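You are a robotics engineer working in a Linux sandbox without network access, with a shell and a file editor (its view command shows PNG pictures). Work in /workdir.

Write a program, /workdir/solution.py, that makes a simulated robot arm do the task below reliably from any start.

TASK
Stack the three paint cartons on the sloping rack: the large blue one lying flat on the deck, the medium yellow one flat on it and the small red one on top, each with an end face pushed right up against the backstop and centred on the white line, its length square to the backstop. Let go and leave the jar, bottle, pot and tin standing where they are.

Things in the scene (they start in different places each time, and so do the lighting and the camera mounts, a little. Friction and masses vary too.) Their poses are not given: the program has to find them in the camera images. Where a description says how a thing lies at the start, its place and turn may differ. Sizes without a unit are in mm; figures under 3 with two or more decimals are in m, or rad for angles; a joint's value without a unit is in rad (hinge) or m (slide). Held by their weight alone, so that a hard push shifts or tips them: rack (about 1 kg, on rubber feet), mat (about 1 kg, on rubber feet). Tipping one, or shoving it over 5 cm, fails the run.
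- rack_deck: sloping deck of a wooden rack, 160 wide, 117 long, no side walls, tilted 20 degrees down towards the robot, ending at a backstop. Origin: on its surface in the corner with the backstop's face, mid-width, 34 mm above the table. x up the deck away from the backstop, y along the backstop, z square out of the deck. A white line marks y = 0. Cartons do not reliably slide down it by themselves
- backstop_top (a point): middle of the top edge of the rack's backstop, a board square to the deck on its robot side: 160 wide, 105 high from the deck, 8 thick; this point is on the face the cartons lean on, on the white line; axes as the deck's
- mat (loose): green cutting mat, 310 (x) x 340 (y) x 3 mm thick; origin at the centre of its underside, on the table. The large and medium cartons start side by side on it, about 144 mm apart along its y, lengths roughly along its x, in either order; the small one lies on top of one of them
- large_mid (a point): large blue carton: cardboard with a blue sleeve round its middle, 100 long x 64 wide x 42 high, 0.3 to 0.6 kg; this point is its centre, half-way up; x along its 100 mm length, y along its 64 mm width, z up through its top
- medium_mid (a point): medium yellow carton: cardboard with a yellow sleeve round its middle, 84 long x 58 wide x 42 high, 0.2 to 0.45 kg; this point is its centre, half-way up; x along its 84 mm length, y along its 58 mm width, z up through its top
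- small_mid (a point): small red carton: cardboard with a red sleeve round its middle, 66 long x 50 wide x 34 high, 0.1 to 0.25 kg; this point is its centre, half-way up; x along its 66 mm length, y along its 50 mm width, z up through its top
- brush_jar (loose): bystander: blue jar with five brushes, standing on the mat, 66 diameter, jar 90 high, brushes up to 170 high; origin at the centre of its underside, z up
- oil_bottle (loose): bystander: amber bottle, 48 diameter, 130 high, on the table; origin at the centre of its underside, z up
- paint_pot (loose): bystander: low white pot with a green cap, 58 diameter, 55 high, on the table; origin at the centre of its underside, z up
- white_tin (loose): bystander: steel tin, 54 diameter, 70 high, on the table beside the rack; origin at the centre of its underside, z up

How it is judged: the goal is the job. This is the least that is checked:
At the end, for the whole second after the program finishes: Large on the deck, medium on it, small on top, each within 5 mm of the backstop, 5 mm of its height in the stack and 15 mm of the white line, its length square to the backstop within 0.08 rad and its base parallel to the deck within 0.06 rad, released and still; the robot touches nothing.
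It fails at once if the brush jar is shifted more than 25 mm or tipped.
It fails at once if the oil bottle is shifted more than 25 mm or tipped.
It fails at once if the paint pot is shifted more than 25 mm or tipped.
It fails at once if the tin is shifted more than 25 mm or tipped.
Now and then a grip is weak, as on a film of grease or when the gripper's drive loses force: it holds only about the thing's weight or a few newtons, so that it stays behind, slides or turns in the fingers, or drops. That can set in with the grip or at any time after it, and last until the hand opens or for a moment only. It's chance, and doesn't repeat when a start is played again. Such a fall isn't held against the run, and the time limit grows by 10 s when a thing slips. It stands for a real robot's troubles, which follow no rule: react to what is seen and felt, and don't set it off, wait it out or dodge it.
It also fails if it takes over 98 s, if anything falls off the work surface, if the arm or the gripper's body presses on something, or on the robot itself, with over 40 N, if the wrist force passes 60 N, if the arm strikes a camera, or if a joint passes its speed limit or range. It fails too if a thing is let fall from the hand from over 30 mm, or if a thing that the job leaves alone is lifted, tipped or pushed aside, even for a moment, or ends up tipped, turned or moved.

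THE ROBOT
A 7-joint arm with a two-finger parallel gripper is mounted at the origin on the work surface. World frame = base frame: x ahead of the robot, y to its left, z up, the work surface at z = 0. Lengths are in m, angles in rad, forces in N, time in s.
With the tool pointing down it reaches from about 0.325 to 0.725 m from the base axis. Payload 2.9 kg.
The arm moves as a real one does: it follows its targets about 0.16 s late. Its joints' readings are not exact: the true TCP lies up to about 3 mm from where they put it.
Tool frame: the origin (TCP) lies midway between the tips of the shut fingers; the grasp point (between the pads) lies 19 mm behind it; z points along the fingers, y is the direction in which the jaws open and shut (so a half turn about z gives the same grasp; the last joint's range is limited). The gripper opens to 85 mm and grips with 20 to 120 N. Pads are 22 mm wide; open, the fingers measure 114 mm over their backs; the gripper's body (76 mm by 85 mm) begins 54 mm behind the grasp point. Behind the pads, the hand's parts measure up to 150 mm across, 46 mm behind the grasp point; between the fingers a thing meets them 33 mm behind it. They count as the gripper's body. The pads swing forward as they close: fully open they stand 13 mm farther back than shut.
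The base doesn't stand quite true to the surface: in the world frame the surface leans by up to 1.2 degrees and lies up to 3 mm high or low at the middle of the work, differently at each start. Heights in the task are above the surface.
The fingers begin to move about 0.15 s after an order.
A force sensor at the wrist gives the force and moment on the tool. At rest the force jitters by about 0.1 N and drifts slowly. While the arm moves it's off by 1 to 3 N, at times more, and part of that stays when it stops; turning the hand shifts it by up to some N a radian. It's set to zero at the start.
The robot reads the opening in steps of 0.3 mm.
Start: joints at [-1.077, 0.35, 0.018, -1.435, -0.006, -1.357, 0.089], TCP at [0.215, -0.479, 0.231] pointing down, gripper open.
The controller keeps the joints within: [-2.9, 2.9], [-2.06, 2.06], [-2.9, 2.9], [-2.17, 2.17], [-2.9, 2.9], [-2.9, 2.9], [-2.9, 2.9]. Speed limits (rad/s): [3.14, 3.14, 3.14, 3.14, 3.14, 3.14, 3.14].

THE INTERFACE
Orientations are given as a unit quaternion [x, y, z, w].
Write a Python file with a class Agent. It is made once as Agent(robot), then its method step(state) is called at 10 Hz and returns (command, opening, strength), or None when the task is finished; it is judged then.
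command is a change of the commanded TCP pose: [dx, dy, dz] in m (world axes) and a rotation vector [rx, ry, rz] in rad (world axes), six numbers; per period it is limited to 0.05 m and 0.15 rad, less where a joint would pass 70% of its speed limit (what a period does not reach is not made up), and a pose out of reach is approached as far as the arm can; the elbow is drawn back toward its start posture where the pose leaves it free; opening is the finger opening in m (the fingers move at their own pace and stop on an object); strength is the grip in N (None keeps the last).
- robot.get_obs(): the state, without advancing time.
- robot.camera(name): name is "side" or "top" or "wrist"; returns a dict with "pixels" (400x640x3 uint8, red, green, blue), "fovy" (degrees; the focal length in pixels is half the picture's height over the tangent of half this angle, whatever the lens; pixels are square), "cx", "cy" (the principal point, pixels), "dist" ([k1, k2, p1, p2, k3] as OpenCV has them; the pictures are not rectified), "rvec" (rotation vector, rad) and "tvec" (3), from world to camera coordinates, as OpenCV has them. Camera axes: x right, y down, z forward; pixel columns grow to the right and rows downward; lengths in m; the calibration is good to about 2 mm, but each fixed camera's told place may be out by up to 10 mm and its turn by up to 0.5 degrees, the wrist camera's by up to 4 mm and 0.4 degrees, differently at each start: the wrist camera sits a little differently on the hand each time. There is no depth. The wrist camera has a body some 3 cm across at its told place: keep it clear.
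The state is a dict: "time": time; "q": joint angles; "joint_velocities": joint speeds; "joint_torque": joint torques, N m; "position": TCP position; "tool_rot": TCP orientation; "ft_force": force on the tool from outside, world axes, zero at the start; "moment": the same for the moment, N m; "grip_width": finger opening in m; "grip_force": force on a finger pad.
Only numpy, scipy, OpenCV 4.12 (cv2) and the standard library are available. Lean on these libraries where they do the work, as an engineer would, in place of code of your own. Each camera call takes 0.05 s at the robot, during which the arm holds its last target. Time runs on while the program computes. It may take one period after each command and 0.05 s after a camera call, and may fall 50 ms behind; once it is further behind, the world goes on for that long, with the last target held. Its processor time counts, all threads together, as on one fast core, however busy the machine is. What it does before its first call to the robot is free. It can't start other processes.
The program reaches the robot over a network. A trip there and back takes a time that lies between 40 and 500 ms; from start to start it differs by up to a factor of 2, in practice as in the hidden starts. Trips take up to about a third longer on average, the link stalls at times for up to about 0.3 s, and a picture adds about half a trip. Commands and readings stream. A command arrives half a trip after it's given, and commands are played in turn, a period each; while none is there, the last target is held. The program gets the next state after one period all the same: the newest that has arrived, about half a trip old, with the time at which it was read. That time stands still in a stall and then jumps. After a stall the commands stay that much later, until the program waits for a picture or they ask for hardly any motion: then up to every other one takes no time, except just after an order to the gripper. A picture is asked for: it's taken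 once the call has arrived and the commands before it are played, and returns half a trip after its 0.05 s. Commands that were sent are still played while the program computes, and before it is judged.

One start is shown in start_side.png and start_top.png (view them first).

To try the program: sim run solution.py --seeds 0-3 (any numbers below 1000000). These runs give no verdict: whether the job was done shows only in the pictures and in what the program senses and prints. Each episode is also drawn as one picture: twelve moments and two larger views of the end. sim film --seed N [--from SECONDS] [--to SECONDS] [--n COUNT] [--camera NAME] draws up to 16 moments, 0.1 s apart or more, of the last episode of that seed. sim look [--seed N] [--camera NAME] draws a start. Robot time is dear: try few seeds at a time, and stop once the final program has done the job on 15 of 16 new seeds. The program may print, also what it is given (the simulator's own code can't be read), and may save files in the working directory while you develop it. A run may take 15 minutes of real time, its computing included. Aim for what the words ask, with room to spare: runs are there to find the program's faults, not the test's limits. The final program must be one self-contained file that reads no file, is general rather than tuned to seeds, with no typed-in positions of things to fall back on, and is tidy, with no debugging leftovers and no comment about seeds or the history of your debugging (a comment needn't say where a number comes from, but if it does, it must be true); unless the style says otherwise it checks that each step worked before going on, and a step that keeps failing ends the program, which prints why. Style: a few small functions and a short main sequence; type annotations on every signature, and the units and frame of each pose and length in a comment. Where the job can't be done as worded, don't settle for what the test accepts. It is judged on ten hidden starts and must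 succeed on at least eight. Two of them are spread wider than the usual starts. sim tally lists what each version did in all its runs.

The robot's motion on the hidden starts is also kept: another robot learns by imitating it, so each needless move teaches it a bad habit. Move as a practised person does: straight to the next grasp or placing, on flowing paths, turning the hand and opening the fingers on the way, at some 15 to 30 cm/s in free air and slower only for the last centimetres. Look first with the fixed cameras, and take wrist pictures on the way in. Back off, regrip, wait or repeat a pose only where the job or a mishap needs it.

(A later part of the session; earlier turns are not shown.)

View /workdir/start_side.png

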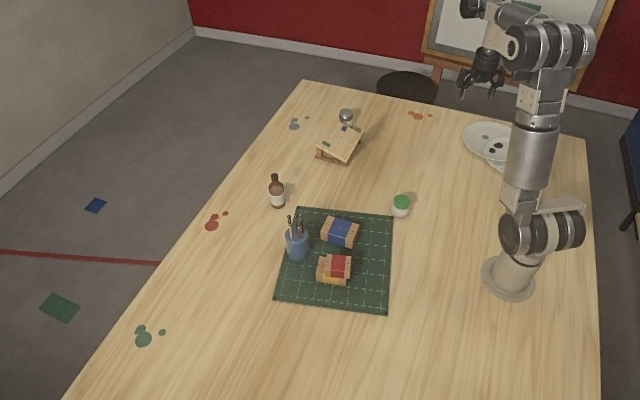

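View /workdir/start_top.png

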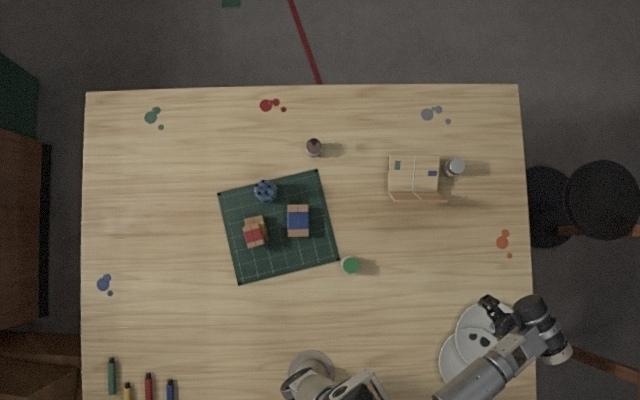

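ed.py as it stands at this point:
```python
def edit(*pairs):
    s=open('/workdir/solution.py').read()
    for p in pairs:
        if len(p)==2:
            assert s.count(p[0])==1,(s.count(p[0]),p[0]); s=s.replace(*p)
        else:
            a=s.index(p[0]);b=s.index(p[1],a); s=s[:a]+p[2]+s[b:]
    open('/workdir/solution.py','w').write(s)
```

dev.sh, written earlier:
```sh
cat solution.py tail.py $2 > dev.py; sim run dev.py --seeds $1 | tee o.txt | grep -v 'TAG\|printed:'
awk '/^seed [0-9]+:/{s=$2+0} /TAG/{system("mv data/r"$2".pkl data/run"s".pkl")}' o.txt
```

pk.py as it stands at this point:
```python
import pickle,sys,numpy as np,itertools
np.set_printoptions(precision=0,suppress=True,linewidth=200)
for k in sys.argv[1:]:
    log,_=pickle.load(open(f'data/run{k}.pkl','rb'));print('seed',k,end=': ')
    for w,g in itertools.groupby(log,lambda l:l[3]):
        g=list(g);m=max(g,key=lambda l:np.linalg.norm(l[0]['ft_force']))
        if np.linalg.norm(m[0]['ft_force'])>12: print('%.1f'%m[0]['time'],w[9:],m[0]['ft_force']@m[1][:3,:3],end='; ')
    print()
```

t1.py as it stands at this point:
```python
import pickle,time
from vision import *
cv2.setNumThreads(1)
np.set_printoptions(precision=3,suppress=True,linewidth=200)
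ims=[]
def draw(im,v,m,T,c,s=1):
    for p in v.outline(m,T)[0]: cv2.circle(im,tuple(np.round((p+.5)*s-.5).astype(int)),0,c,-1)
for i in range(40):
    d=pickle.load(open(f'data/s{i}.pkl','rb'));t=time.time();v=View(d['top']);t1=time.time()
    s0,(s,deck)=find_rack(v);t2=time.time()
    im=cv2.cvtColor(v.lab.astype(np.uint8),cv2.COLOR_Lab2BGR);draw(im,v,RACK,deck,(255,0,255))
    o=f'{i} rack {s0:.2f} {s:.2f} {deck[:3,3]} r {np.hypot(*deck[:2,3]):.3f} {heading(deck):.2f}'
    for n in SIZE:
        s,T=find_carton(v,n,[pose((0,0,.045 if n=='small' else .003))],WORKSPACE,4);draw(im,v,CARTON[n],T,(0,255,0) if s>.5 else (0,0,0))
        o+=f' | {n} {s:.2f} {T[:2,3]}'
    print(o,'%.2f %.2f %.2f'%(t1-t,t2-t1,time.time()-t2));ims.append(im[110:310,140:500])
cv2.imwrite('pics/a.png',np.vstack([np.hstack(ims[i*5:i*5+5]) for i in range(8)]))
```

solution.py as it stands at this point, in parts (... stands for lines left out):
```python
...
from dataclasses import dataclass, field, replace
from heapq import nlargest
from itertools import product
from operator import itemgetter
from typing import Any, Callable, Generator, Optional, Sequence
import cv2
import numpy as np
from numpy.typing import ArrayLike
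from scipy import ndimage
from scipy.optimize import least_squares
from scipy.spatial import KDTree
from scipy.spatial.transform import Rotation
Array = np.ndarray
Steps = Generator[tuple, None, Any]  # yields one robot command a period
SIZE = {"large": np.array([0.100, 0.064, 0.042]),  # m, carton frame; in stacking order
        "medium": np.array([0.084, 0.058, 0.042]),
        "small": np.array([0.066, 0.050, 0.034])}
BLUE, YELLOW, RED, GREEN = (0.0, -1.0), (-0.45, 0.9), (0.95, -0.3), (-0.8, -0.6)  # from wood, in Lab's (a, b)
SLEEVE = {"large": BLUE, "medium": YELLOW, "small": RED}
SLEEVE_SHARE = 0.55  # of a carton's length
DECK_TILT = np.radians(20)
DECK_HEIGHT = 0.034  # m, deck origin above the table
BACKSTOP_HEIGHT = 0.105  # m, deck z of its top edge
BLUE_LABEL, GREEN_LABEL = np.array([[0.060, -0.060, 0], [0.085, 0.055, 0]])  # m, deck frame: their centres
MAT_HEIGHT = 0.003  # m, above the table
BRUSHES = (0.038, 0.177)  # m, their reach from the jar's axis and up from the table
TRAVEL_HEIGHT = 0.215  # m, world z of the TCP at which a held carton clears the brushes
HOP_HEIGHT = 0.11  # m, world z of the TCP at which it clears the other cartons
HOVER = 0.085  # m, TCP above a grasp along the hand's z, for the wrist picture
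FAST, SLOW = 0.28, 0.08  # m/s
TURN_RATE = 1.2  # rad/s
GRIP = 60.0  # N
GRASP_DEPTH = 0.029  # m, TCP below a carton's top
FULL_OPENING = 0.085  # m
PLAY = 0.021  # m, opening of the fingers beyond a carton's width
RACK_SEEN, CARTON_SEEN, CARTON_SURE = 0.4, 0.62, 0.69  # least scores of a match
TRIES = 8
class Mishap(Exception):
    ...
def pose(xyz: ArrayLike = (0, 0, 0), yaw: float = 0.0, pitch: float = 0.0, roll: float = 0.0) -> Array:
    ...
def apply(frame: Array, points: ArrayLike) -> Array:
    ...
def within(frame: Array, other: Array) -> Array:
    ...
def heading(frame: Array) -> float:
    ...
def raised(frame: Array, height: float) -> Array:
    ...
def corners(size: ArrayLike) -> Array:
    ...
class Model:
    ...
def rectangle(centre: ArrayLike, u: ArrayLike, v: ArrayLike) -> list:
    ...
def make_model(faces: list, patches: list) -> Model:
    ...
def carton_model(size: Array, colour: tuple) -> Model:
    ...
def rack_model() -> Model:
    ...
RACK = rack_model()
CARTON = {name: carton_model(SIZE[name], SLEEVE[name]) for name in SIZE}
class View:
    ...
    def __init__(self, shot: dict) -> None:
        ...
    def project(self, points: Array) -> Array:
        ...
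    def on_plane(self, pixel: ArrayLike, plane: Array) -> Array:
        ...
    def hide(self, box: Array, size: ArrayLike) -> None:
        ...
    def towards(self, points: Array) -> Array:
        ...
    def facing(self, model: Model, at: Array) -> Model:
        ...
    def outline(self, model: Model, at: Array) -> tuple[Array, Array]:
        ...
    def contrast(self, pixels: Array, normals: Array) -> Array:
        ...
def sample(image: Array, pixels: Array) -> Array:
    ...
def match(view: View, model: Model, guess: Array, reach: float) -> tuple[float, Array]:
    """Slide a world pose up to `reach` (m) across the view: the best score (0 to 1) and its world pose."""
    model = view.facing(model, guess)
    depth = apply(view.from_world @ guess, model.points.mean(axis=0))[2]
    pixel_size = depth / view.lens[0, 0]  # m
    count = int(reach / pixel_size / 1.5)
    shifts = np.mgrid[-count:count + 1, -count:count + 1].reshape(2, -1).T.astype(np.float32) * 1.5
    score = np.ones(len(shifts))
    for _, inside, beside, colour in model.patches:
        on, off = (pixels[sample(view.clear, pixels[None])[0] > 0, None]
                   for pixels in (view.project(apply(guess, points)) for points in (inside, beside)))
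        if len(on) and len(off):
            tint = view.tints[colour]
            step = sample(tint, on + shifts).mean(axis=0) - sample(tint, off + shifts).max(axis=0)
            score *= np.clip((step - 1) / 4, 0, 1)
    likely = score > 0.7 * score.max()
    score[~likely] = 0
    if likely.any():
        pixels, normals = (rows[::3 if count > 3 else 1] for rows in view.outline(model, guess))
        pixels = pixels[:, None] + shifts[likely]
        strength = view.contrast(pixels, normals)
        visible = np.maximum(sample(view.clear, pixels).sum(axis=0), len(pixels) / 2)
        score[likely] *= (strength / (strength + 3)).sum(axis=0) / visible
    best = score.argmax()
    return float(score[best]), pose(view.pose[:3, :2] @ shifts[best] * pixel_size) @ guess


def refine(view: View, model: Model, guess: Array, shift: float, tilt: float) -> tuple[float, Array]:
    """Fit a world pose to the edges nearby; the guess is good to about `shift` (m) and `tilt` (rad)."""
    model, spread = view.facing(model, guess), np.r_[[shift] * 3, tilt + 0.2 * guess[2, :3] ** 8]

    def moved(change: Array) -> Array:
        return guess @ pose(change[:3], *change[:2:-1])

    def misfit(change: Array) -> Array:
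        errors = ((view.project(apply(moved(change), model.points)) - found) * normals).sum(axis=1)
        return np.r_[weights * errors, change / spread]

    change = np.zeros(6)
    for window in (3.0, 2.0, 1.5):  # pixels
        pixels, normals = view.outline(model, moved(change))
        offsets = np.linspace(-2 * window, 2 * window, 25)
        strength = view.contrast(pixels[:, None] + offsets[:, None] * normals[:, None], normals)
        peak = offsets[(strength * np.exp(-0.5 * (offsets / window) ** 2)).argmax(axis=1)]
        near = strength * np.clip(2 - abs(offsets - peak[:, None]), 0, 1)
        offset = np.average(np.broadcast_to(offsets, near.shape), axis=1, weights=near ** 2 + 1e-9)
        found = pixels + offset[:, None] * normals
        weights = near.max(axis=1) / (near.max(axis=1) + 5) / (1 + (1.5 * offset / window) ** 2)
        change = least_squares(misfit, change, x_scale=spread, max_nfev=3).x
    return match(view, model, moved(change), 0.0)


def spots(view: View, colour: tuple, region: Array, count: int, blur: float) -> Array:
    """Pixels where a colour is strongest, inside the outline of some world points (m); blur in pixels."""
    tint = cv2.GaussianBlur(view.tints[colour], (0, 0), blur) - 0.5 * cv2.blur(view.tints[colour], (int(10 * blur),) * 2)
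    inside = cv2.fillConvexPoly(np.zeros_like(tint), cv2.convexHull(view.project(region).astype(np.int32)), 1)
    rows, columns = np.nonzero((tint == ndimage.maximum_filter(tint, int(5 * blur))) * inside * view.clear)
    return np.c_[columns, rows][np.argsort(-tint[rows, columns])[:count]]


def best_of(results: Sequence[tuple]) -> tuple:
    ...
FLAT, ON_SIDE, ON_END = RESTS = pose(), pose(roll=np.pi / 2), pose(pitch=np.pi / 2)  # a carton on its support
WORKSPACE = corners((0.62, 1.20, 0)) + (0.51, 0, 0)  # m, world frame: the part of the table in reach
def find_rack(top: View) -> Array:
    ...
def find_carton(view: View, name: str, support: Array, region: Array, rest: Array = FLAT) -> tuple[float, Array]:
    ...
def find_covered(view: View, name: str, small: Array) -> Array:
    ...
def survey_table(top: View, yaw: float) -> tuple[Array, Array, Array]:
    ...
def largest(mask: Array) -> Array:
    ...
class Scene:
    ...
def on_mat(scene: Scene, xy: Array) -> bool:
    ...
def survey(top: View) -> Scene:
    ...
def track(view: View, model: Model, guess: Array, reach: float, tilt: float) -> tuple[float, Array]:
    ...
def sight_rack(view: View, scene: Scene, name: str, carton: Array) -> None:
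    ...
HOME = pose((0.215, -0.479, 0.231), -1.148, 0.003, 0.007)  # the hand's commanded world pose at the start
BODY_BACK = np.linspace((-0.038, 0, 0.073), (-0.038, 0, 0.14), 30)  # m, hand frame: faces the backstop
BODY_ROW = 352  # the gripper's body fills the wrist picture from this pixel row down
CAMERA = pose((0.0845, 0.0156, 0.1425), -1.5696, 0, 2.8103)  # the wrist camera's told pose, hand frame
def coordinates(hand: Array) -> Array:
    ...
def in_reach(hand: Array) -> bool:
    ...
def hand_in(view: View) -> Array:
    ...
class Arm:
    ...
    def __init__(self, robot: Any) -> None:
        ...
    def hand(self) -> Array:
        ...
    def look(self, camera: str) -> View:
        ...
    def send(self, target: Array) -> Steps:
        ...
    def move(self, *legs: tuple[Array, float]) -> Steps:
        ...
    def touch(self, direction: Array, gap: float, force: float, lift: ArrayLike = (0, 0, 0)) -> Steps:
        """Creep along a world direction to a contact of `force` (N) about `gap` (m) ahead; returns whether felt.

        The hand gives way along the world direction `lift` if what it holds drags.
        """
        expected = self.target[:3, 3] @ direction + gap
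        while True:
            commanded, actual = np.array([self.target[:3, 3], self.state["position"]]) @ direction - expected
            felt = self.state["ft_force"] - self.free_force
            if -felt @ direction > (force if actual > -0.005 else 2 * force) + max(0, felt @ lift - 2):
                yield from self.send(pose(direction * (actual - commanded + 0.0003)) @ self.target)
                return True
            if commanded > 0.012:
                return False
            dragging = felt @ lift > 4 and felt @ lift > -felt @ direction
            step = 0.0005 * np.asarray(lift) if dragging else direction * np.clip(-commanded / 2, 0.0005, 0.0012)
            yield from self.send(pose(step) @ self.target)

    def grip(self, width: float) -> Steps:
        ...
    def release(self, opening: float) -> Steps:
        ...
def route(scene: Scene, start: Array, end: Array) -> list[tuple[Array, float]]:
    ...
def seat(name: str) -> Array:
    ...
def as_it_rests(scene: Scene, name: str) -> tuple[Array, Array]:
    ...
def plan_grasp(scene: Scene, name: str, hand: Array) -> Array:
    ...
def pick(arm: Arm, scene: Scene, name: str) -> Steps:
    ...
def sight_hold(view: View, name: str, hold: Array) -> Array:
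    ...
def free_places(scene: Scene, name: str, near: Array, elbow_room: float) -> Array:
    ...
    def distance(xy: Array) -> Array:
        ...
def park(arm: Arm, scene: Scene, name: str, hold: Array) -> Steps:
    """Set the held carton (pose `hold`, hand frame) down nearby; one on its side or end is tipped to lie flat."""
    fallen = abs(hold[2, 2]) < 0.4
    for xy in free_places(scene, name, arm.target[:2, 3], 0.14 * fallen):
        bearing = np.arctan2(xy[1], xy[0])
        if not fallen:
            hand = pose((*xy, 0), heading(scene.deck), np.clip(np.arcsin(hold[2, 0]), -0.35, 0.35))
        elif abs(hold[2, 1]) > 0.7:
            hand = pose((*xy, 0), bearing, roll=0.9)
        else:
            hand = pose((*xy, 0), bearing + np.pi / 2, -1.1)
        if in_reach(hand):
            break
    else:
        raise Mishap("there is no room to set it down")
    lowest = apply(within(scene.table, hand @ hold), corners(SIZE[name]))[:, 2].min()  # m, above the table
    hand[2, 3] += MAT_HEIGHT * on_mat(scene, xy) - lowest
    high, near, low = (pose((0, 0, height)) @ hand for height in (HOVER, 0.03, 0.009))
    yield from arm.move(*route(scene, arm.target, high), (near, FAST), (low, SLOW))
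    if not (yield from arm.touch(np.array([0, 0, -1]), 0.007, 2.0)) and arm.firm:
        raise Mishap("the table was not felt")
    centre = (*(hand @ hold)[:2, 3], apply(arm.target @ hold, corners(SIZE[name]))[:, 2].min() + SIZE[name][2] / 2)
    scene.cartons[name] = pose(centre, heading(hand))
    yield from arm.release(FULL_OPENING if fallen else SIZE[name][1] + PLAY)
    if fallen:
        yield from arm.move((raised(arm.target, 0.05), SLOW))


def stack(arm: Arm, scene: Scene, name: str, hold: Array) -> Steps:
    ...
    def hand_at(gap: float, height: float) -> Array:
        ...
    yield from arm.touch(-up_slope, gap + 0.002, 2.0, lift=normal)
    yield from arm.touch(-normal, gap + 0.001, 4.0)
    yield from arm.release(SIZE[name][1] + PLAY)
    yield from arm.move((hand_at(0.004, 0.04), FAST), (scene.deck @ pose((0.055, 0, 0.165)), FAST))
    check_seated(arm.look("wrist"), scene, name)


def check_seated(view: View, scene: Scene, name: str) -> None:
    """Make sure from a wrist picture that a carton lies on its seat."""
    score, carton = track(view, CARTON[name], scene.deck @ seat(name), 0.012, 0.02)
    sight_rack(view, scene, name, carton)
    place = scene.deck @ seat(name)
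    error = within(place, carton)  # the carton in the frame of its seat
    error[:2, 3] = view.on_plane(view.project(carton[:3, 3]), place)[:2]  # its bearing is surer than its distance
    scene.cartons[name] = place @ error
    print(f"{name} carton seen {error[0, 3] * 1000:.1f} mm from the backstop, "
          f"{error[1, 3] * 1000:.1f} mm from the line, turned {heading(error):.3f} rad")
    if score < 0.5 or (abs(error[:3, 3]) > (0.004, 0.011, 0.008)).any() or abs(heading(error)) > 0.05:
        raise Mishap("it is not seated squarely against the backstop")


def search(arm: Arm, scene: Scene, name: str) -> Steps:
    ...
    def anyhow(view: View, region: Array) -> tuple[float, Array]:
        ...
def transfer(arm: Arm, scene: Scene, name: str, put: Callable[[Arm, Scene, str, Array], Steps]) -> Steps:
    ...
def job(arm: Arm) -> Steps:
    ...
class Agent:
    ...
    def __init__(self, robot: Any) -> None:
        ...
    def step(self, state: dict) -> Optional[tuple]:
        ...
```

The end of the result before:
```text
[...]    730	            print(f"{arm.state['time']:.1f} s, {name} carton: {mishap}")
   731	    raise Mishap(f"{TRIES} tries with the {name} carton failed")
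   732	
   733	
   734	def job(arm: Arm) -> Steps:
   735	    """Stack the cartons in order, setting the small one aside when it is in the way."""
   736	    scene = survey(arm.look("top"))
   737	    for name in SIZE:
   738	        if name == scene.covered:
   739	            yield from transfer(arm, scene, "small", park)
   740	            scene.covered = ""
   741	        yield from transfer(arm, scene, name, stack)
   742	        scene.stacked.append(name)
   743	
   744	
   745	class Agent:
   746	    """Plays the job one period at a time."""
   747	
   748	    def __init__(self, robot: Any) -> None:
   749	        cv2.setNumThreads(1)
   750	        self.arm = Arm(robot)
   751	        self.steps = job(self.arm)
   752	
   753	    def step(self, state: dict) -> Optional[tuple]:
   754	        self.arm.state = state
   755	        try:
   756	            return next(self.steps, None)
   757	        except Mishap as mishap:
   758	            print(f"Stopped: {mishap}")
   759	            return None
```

```bash
cd /workdir; python3 - <<'E'
from ed import edit
edit(
("    model, spread = view.facing(model, guess), np.r_[[shift] * 3, tilt + 0.2 * guess[2, :3] ** 8]","    model = view.facing(model, guess)\n    spread = np.r_[[shift] * 3, tilt + 0.2 * guess[2, :3] ** 8]  # m and rad, its own axes; loose about the vertical"),
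("    tint = cv2.GaussianBlur(view.tints[colour], (0, 0), blur) - 0.5 * cv2.blur(view.tints[colour], (int(10 * blur),) * 2)","    tint = view.tints[colour]\n    tint = cv2.GaussianBlur(tint, (0, 0), blur) - 0.5 * cv2.blur(tint, (int(10 * blur),) * 2)"),
("        while True:\n            commanded","        for _ in range(60):\n            commanded"),
("                return False\n            dragging","                break\n            dragging"),
("            yield from self.send(pose(step) @ self.target)\n","            yield from self.send(pose(step) @ self.target)\n        return False\n"),
("TRIES = 8","TRIES = 8  # for each move of a carton"),
("def park(","def check_seated",'''def plan_parking(scene: Scene, name: str, hold: Array, near: Array, tip: bool) -> Array:
    """World hand pose that stands the carton (pose `hold`, hand frame) on a free place by `near` (m, world x, y)."""
    for xy in free_places(scene, name, near, 0.14 * tip):
        bearing = np.arctan2(xy[1], xy[0])
        if not tip:
            hand = pose((*xy, 0), heading(scene.deck), np.clip(np.arcsin(hold[2, 0]), -0.35, 0.35))
        elif abs(hold[2, 1]) > 0.7:  # from its side
            hand = pose((*xy, 0), bearing, roll=0.9)
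        else:  # from its end
            hand = pose((*xy, 0), bearing + np.pi / 2, -1.1)
        lowest = apply(within(scene.table, hand @ hold), corners(SIZE[name]))[:, 2].min()  # m, above the table
        hand[2, 3] = MAT_HEIGHT * on_mat(scene, xy) - lowest
        if in_reach(hand):
            return hand
    raise Mishap("there is no room to set it down")


def park(arm: Arm, scene: Scene, name: str, hold: Array) -> Steps:
    """Set the held carton (pose `hold`, hand frame) down nearby; one on its side or end is tipped to lie flat."""
    tip = abs(hold[2, 2]) < 0.4
    hand = plan_parking(scene, name, hold, arm.target[:2, 3], tip)
    high, near, low = (pose((0, 0, height)) @ hand for height in (HOVER, 0.03, 0.009))  # m, world z above it
    yield from arm.move(*route(scene, arm.target, high), (near, FAST), (low, SLOW))
    felt = yield from arm.touch(np.array([0, 0, -1]), 0.007, 2.0)
    if arm.firm and not felt:
        raise Mishap("the table was not felt")
    carton = apply(arm.target @ hold, corners(SIZE[name]))  # m, world frame
    scene.cartons[name] = pose((*carton.mean(axis=0)[:2], carton[:, 2].min() + SIZE[name][2] / 2), heading(hand))
    yield from arm.release(FULL_OPENING if tip else SIZE[name][1] + PLAY)
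    if tip:
        yield from arm.move((raised(arm.target, 0.05), SLOW))


def over_seat(scene: Scene, name: str, hold: Array, gap: float, height: float) -> Array:
    """World hand pose with the carton (pose `hold`, hand frame) `gap` and `height` (m, deck x, z) off its seat."""
    return scene.deck @ pose((gap, 0, height)) @ seat(name) @ np.linalg.inv(hold)


def carry_to_rack(arm: Arm, scene: Scene, name: str, hold: Array) -> Steps:
    """Bring the carton (pose `hold`, hand frame) over its seat; the first time, look at the rack on the way."""
    if not scene.rack_sighted:
        beside = 0.19 if within(scene.deck, arm.target)[1, 3] > 0 else -0.13  # m, deck y: the carton hides little
        yield from arm.move(*route(scene, arm.target, scene.deck @ pose((0.09, beside, 0.17))))
        view = arm.look("wrist")
        sight_rack(view, scene, name, hand_in(view) @ hold)
    yield from arm.move(*route(scene, arm.target, over_seat(scene, name, hold, 0.022, 0.045)))


def stack(arm: Arm, scene: Scene, name: str, gripped: Array) -> Steps:
    """Put the held carton (pose `gripped`, hand frame) on its seat, against the backstop, and check it."""
    yield from carry_to_rack(arm, scene, name, gripped)
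    hold = sight_hold(arm.look("wrist"), name, gripped)
    hand_at = partial(over_seat, scene, name, hold)
    body = apply(within(scene.deck, hand_at(0, 0)), BODY_BACK)  # m, deck frame
    if hold[2, 2] < 0.9 or ((body[:, 0] < 0.001) & (body[:, 2] < BACKSTOP_HEIGHT)).any():
        yield from park(arm, scene, name, hold)
        raise Mishap("it had turned too far in the fingers")
    slip = abs(apply(hold, corners(0.06)) - apply(gripped, corners(0.06))).max()  # m, hand frame
    gap = 0.005 if slip < 0.005 else 0.01  # m, deck x and z: the stretch that goes by feel
    yield from arm.move((hand_at(0.014, 0.022), FAST), (hand_at(gap, gap + 0.001), SLOW))
    up_slope, _, normal = scene.deck[:3, :3].T
    yield from arm.touch(-up_slope, gap + 0.002, 2.0, lift=normal)
    yield from arm.touch(-normal, gap + 0.001, 4.0)
    yield from arm.release(SIZE[name][1] + PLAY)
    yield from arm.move((hand_at(0.004, 0.04), FAST), (scene.deck @ pose((0.055, 0, 0.165)), FAST))  # m, deck frame
    check_seated(arm.look("wrist"), scene, name)


'''),
("    if arm.firm and not felt:\n        raise Mishap(\"the table was not felt\")\n    carton = apply","    carton = apply"),
("        yield from arm.move((raised(arm.target, 0.05), SLOW))\n","        yield from arm.move((raised(arm.target, 0.05), SLOW))\n    if not felt:\n        raise Mishap(\"the table was not felt\")\n"),
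)
E
cat > chk.py <<'E'

_job=job
def job(arm):
    a=arm.robot.camera('top')['pixels']; b=arm.robot.camera('side')['pixels']
    yield from _job(arm)
    yield from arm.move((pose((0,0,.05))@arm.target,FAST),(HOME,FAST))
    arm.robot.camera('top'); arm.robot.camera('side')
E
cat > end.py <<'E'

_stack=stack; _n=[0]
def stack(arm,scene,name,hold):
    if _n[0]: return (yield from _stack(arm,scene,name,hold))
    _n[0]=1
    xy=free_places(scene,name,arm.target[:2,3],.2)[0]; hand=pose((*xy,0),np.arctan2(xy[1],xy[0])+np.pi/2,-1.4+np.arcsin(hold[2,0]))
    hand[2,3]=-apply(within(scene.table,hand@hold),corners(SIZE[name]))[:,2].min()
    yield from arm.move(*route(scene,arm.target,pose((0,0,.05))@hand),(pose((0,0,.012))@hand,SLOW))
    yield from arm.touch(np.array([0,0,-1]),.01,2.); yield from arm.release(.085); yield from arm.move((raised(arm.target,.07),SLOW))
    raise Mishap('TEST stood on end')
E
bash dev.sh 14 end.py; for s in 33 38 26; do bash dev.sh $s chk.py; done
python3 - <<'E'
import pickle,cv2,numpy as np
r=[]
for k in (33,38,26):
    p=[x[2]['pixels'][...,::-1].astype(np.float32) for x in pickle.load(open(f'data/run{k}.pkl','rb'))[1]]
    d=lambda a,b:np.clip(128+3*(a-b*np.median(a/(b+1e-3))),0,255)
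    r.append(np.hstack([p[-1],d(p[1],p[-1]),d(p[0],p[-2])]))
cv2.imwrite('pics/a.png',np.vstack(r))
E
cp $(ls -t pics/film_*_14.png|head -1) pics/b.png
```

View /workdir/pics/a.png

View /workdir/pics/b.png

```text
seed 14: ran (34.09 s, 4.39 s of it while the program computed)
  peaks (forces smoothed over 0.04 s; joint_speed as a share of its limit): {'wrist_N': 11.87, 'joint_speed': 0.5}
    10.4 s, large carton: TEST stood on end
    Traceback (most recent call last):
      File "/workdir/dev.py", line 789, in step
        try: c=super().step(st)
               ~~~~~~~~~~~~^^^^
      File "/workdir/dev.py", line 772, in step
        return next(self.steps, None)
      File "/workdir/dev.py", line 757, in job
        yield from transfer(arm, scene, name, stack)
      File "/workdir/dev.py", line 743, in transfer
        return (yield from put(arm, scene, name, hold))
                ^^^^^^^^^^^^^^^^^^^^^^^^^^^^^^^^^^^^^^
      File "/workdir/dev.py", line 801, in stack
        if _n[0]: return (yield from _stack(arm,scene,name,hold))
                          ^^^^^^^^^^^^^^^^^^^^^^^^^^^^^^^^^^^^^^
      File "/workdir/dev.py", line 681, in stack
        hand_at = partial(over_seat, scene, name, hold)
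                  ^^^^^^^
    NameError: name 'partial' is not defined
    
seed 14 drawn, picture: /workdir/pics/film_62_14.png
1 run
seed 33: ran (18.21 s, 0.57 s of it while the program computed)
  peaks (forces smoothed over 0.04 s; joint_speed as a share of its limit): {'wrist_N': 28.87, 'joint_speed': 0.41}
    Traceback (most recent call last):
      File "/workdir/dev.py", line 789, in step
        try: c=super().step(st)
               ~~~~~~~~~~~~^^^^
      File "/workdir/dev.py", line 772, in step
        return next(self.steps, None)
      File "/workdir/dev.py", line 802, in job
        yield from _job(arm)
      File "/workdir/dev.py", line 757, in job
        yield from transfer(arm, scene, name, stack)
      File "/workdir/dev.py", line 743, in transfer
        return (yield from put(arm, scene, name, hold))
                ^^^^^^^^^^^^^^^^^^^^^^^^^^^^^^^^^^^^^^
      File "/workdir/dev.py", line 681, in stack
        hand_at = partial(over_seat, scene, name, hold)
                  ^^^^^^^
    NameError: name 'partial' is not defined
    
seed 33 drawn, picture: /workdir/pics/film_63_33.png
1 run
seed 38: ran (10.95 s, 0.47 s of it while the program computed)
  peaks (forces smoothed over 0.04 s; joint_speed as a share of its limit): {'wrist_N': 10.54, 'joint_speed': 0.28}
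    Traceback (most recent call last):
      File "/workdir/dev.py", line 789, in step
        try: c=super().step(st)
               ~~~~~~~~~~~~^^^^
      File "/workdir/dev.py", line 772, in step
        return next(self.steps, None)
      File "/workdir/dev.py", line 802, in job
        yield from _job(arm)
      File "/workdir/dev.py", line 757, in job
        yield from transfer(arm, scene, name, stack)
      File "/workdir/dev.py", line 743, in transfer
        return (yield from put(arm, scene, name, hold))
                ^^^^^^^^^^^^^^^^^^^^^^^^^^^^^^^^^^^^^^
      File "/workdir/dev.py", line 681, in stack
        hand_at = partial(over_seat, scene, name, hold)
                  ^^^^^^^
    NameError: name 'partial' is not defined
    
seed 38 drawn, picture: /workdir/pics/film_64_38.png
1 run
seed 26: ran (20.3 s, 0.71 s of it while the program computed)
  peaks (forces smoothed over 0.04 s; joint_speed as a share of its limit): {'wrist_N': 6.67, 'joint_speed': 0.41}
    Traceback (most recent call last):
      File "/workdir/dev.py", line 789, in step
        try: c=super().step(st)
               ~~~~~~~~~~~~^^^^
      File "/workdir/dev.py", line 772, in step
        return next(self.steps, None)
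      File "/workdir/dev.py", line 802, in job
        yield from _job(arm)
      File "/workdir/dev.py", line 757, in job
        yield from transfer(arm, scene, name, stack)
      File "/workdir/dev.py", line 743, in transfer
        return (yield from put(arm, scene, name, hold))
                ^^^^^^^^^^^^^^^^^^^^^^^^^^^^^^^^^^^^^^
      File "/workdir/dev.py", line 681, in stack
        hand_at = partial(over_seat, scene, name, hold)
                  ^^^^^^^
    NameError: name 'partial' is not defined
    
seed 26 drawn, picture: /workdir/pics/film_65_26.png
1 run
[ WARN:0@0.250] global loadsave.cpp:1063 imwrite_ Unsupported depth image for selected encoder is fallbacked to CV_8U.
```

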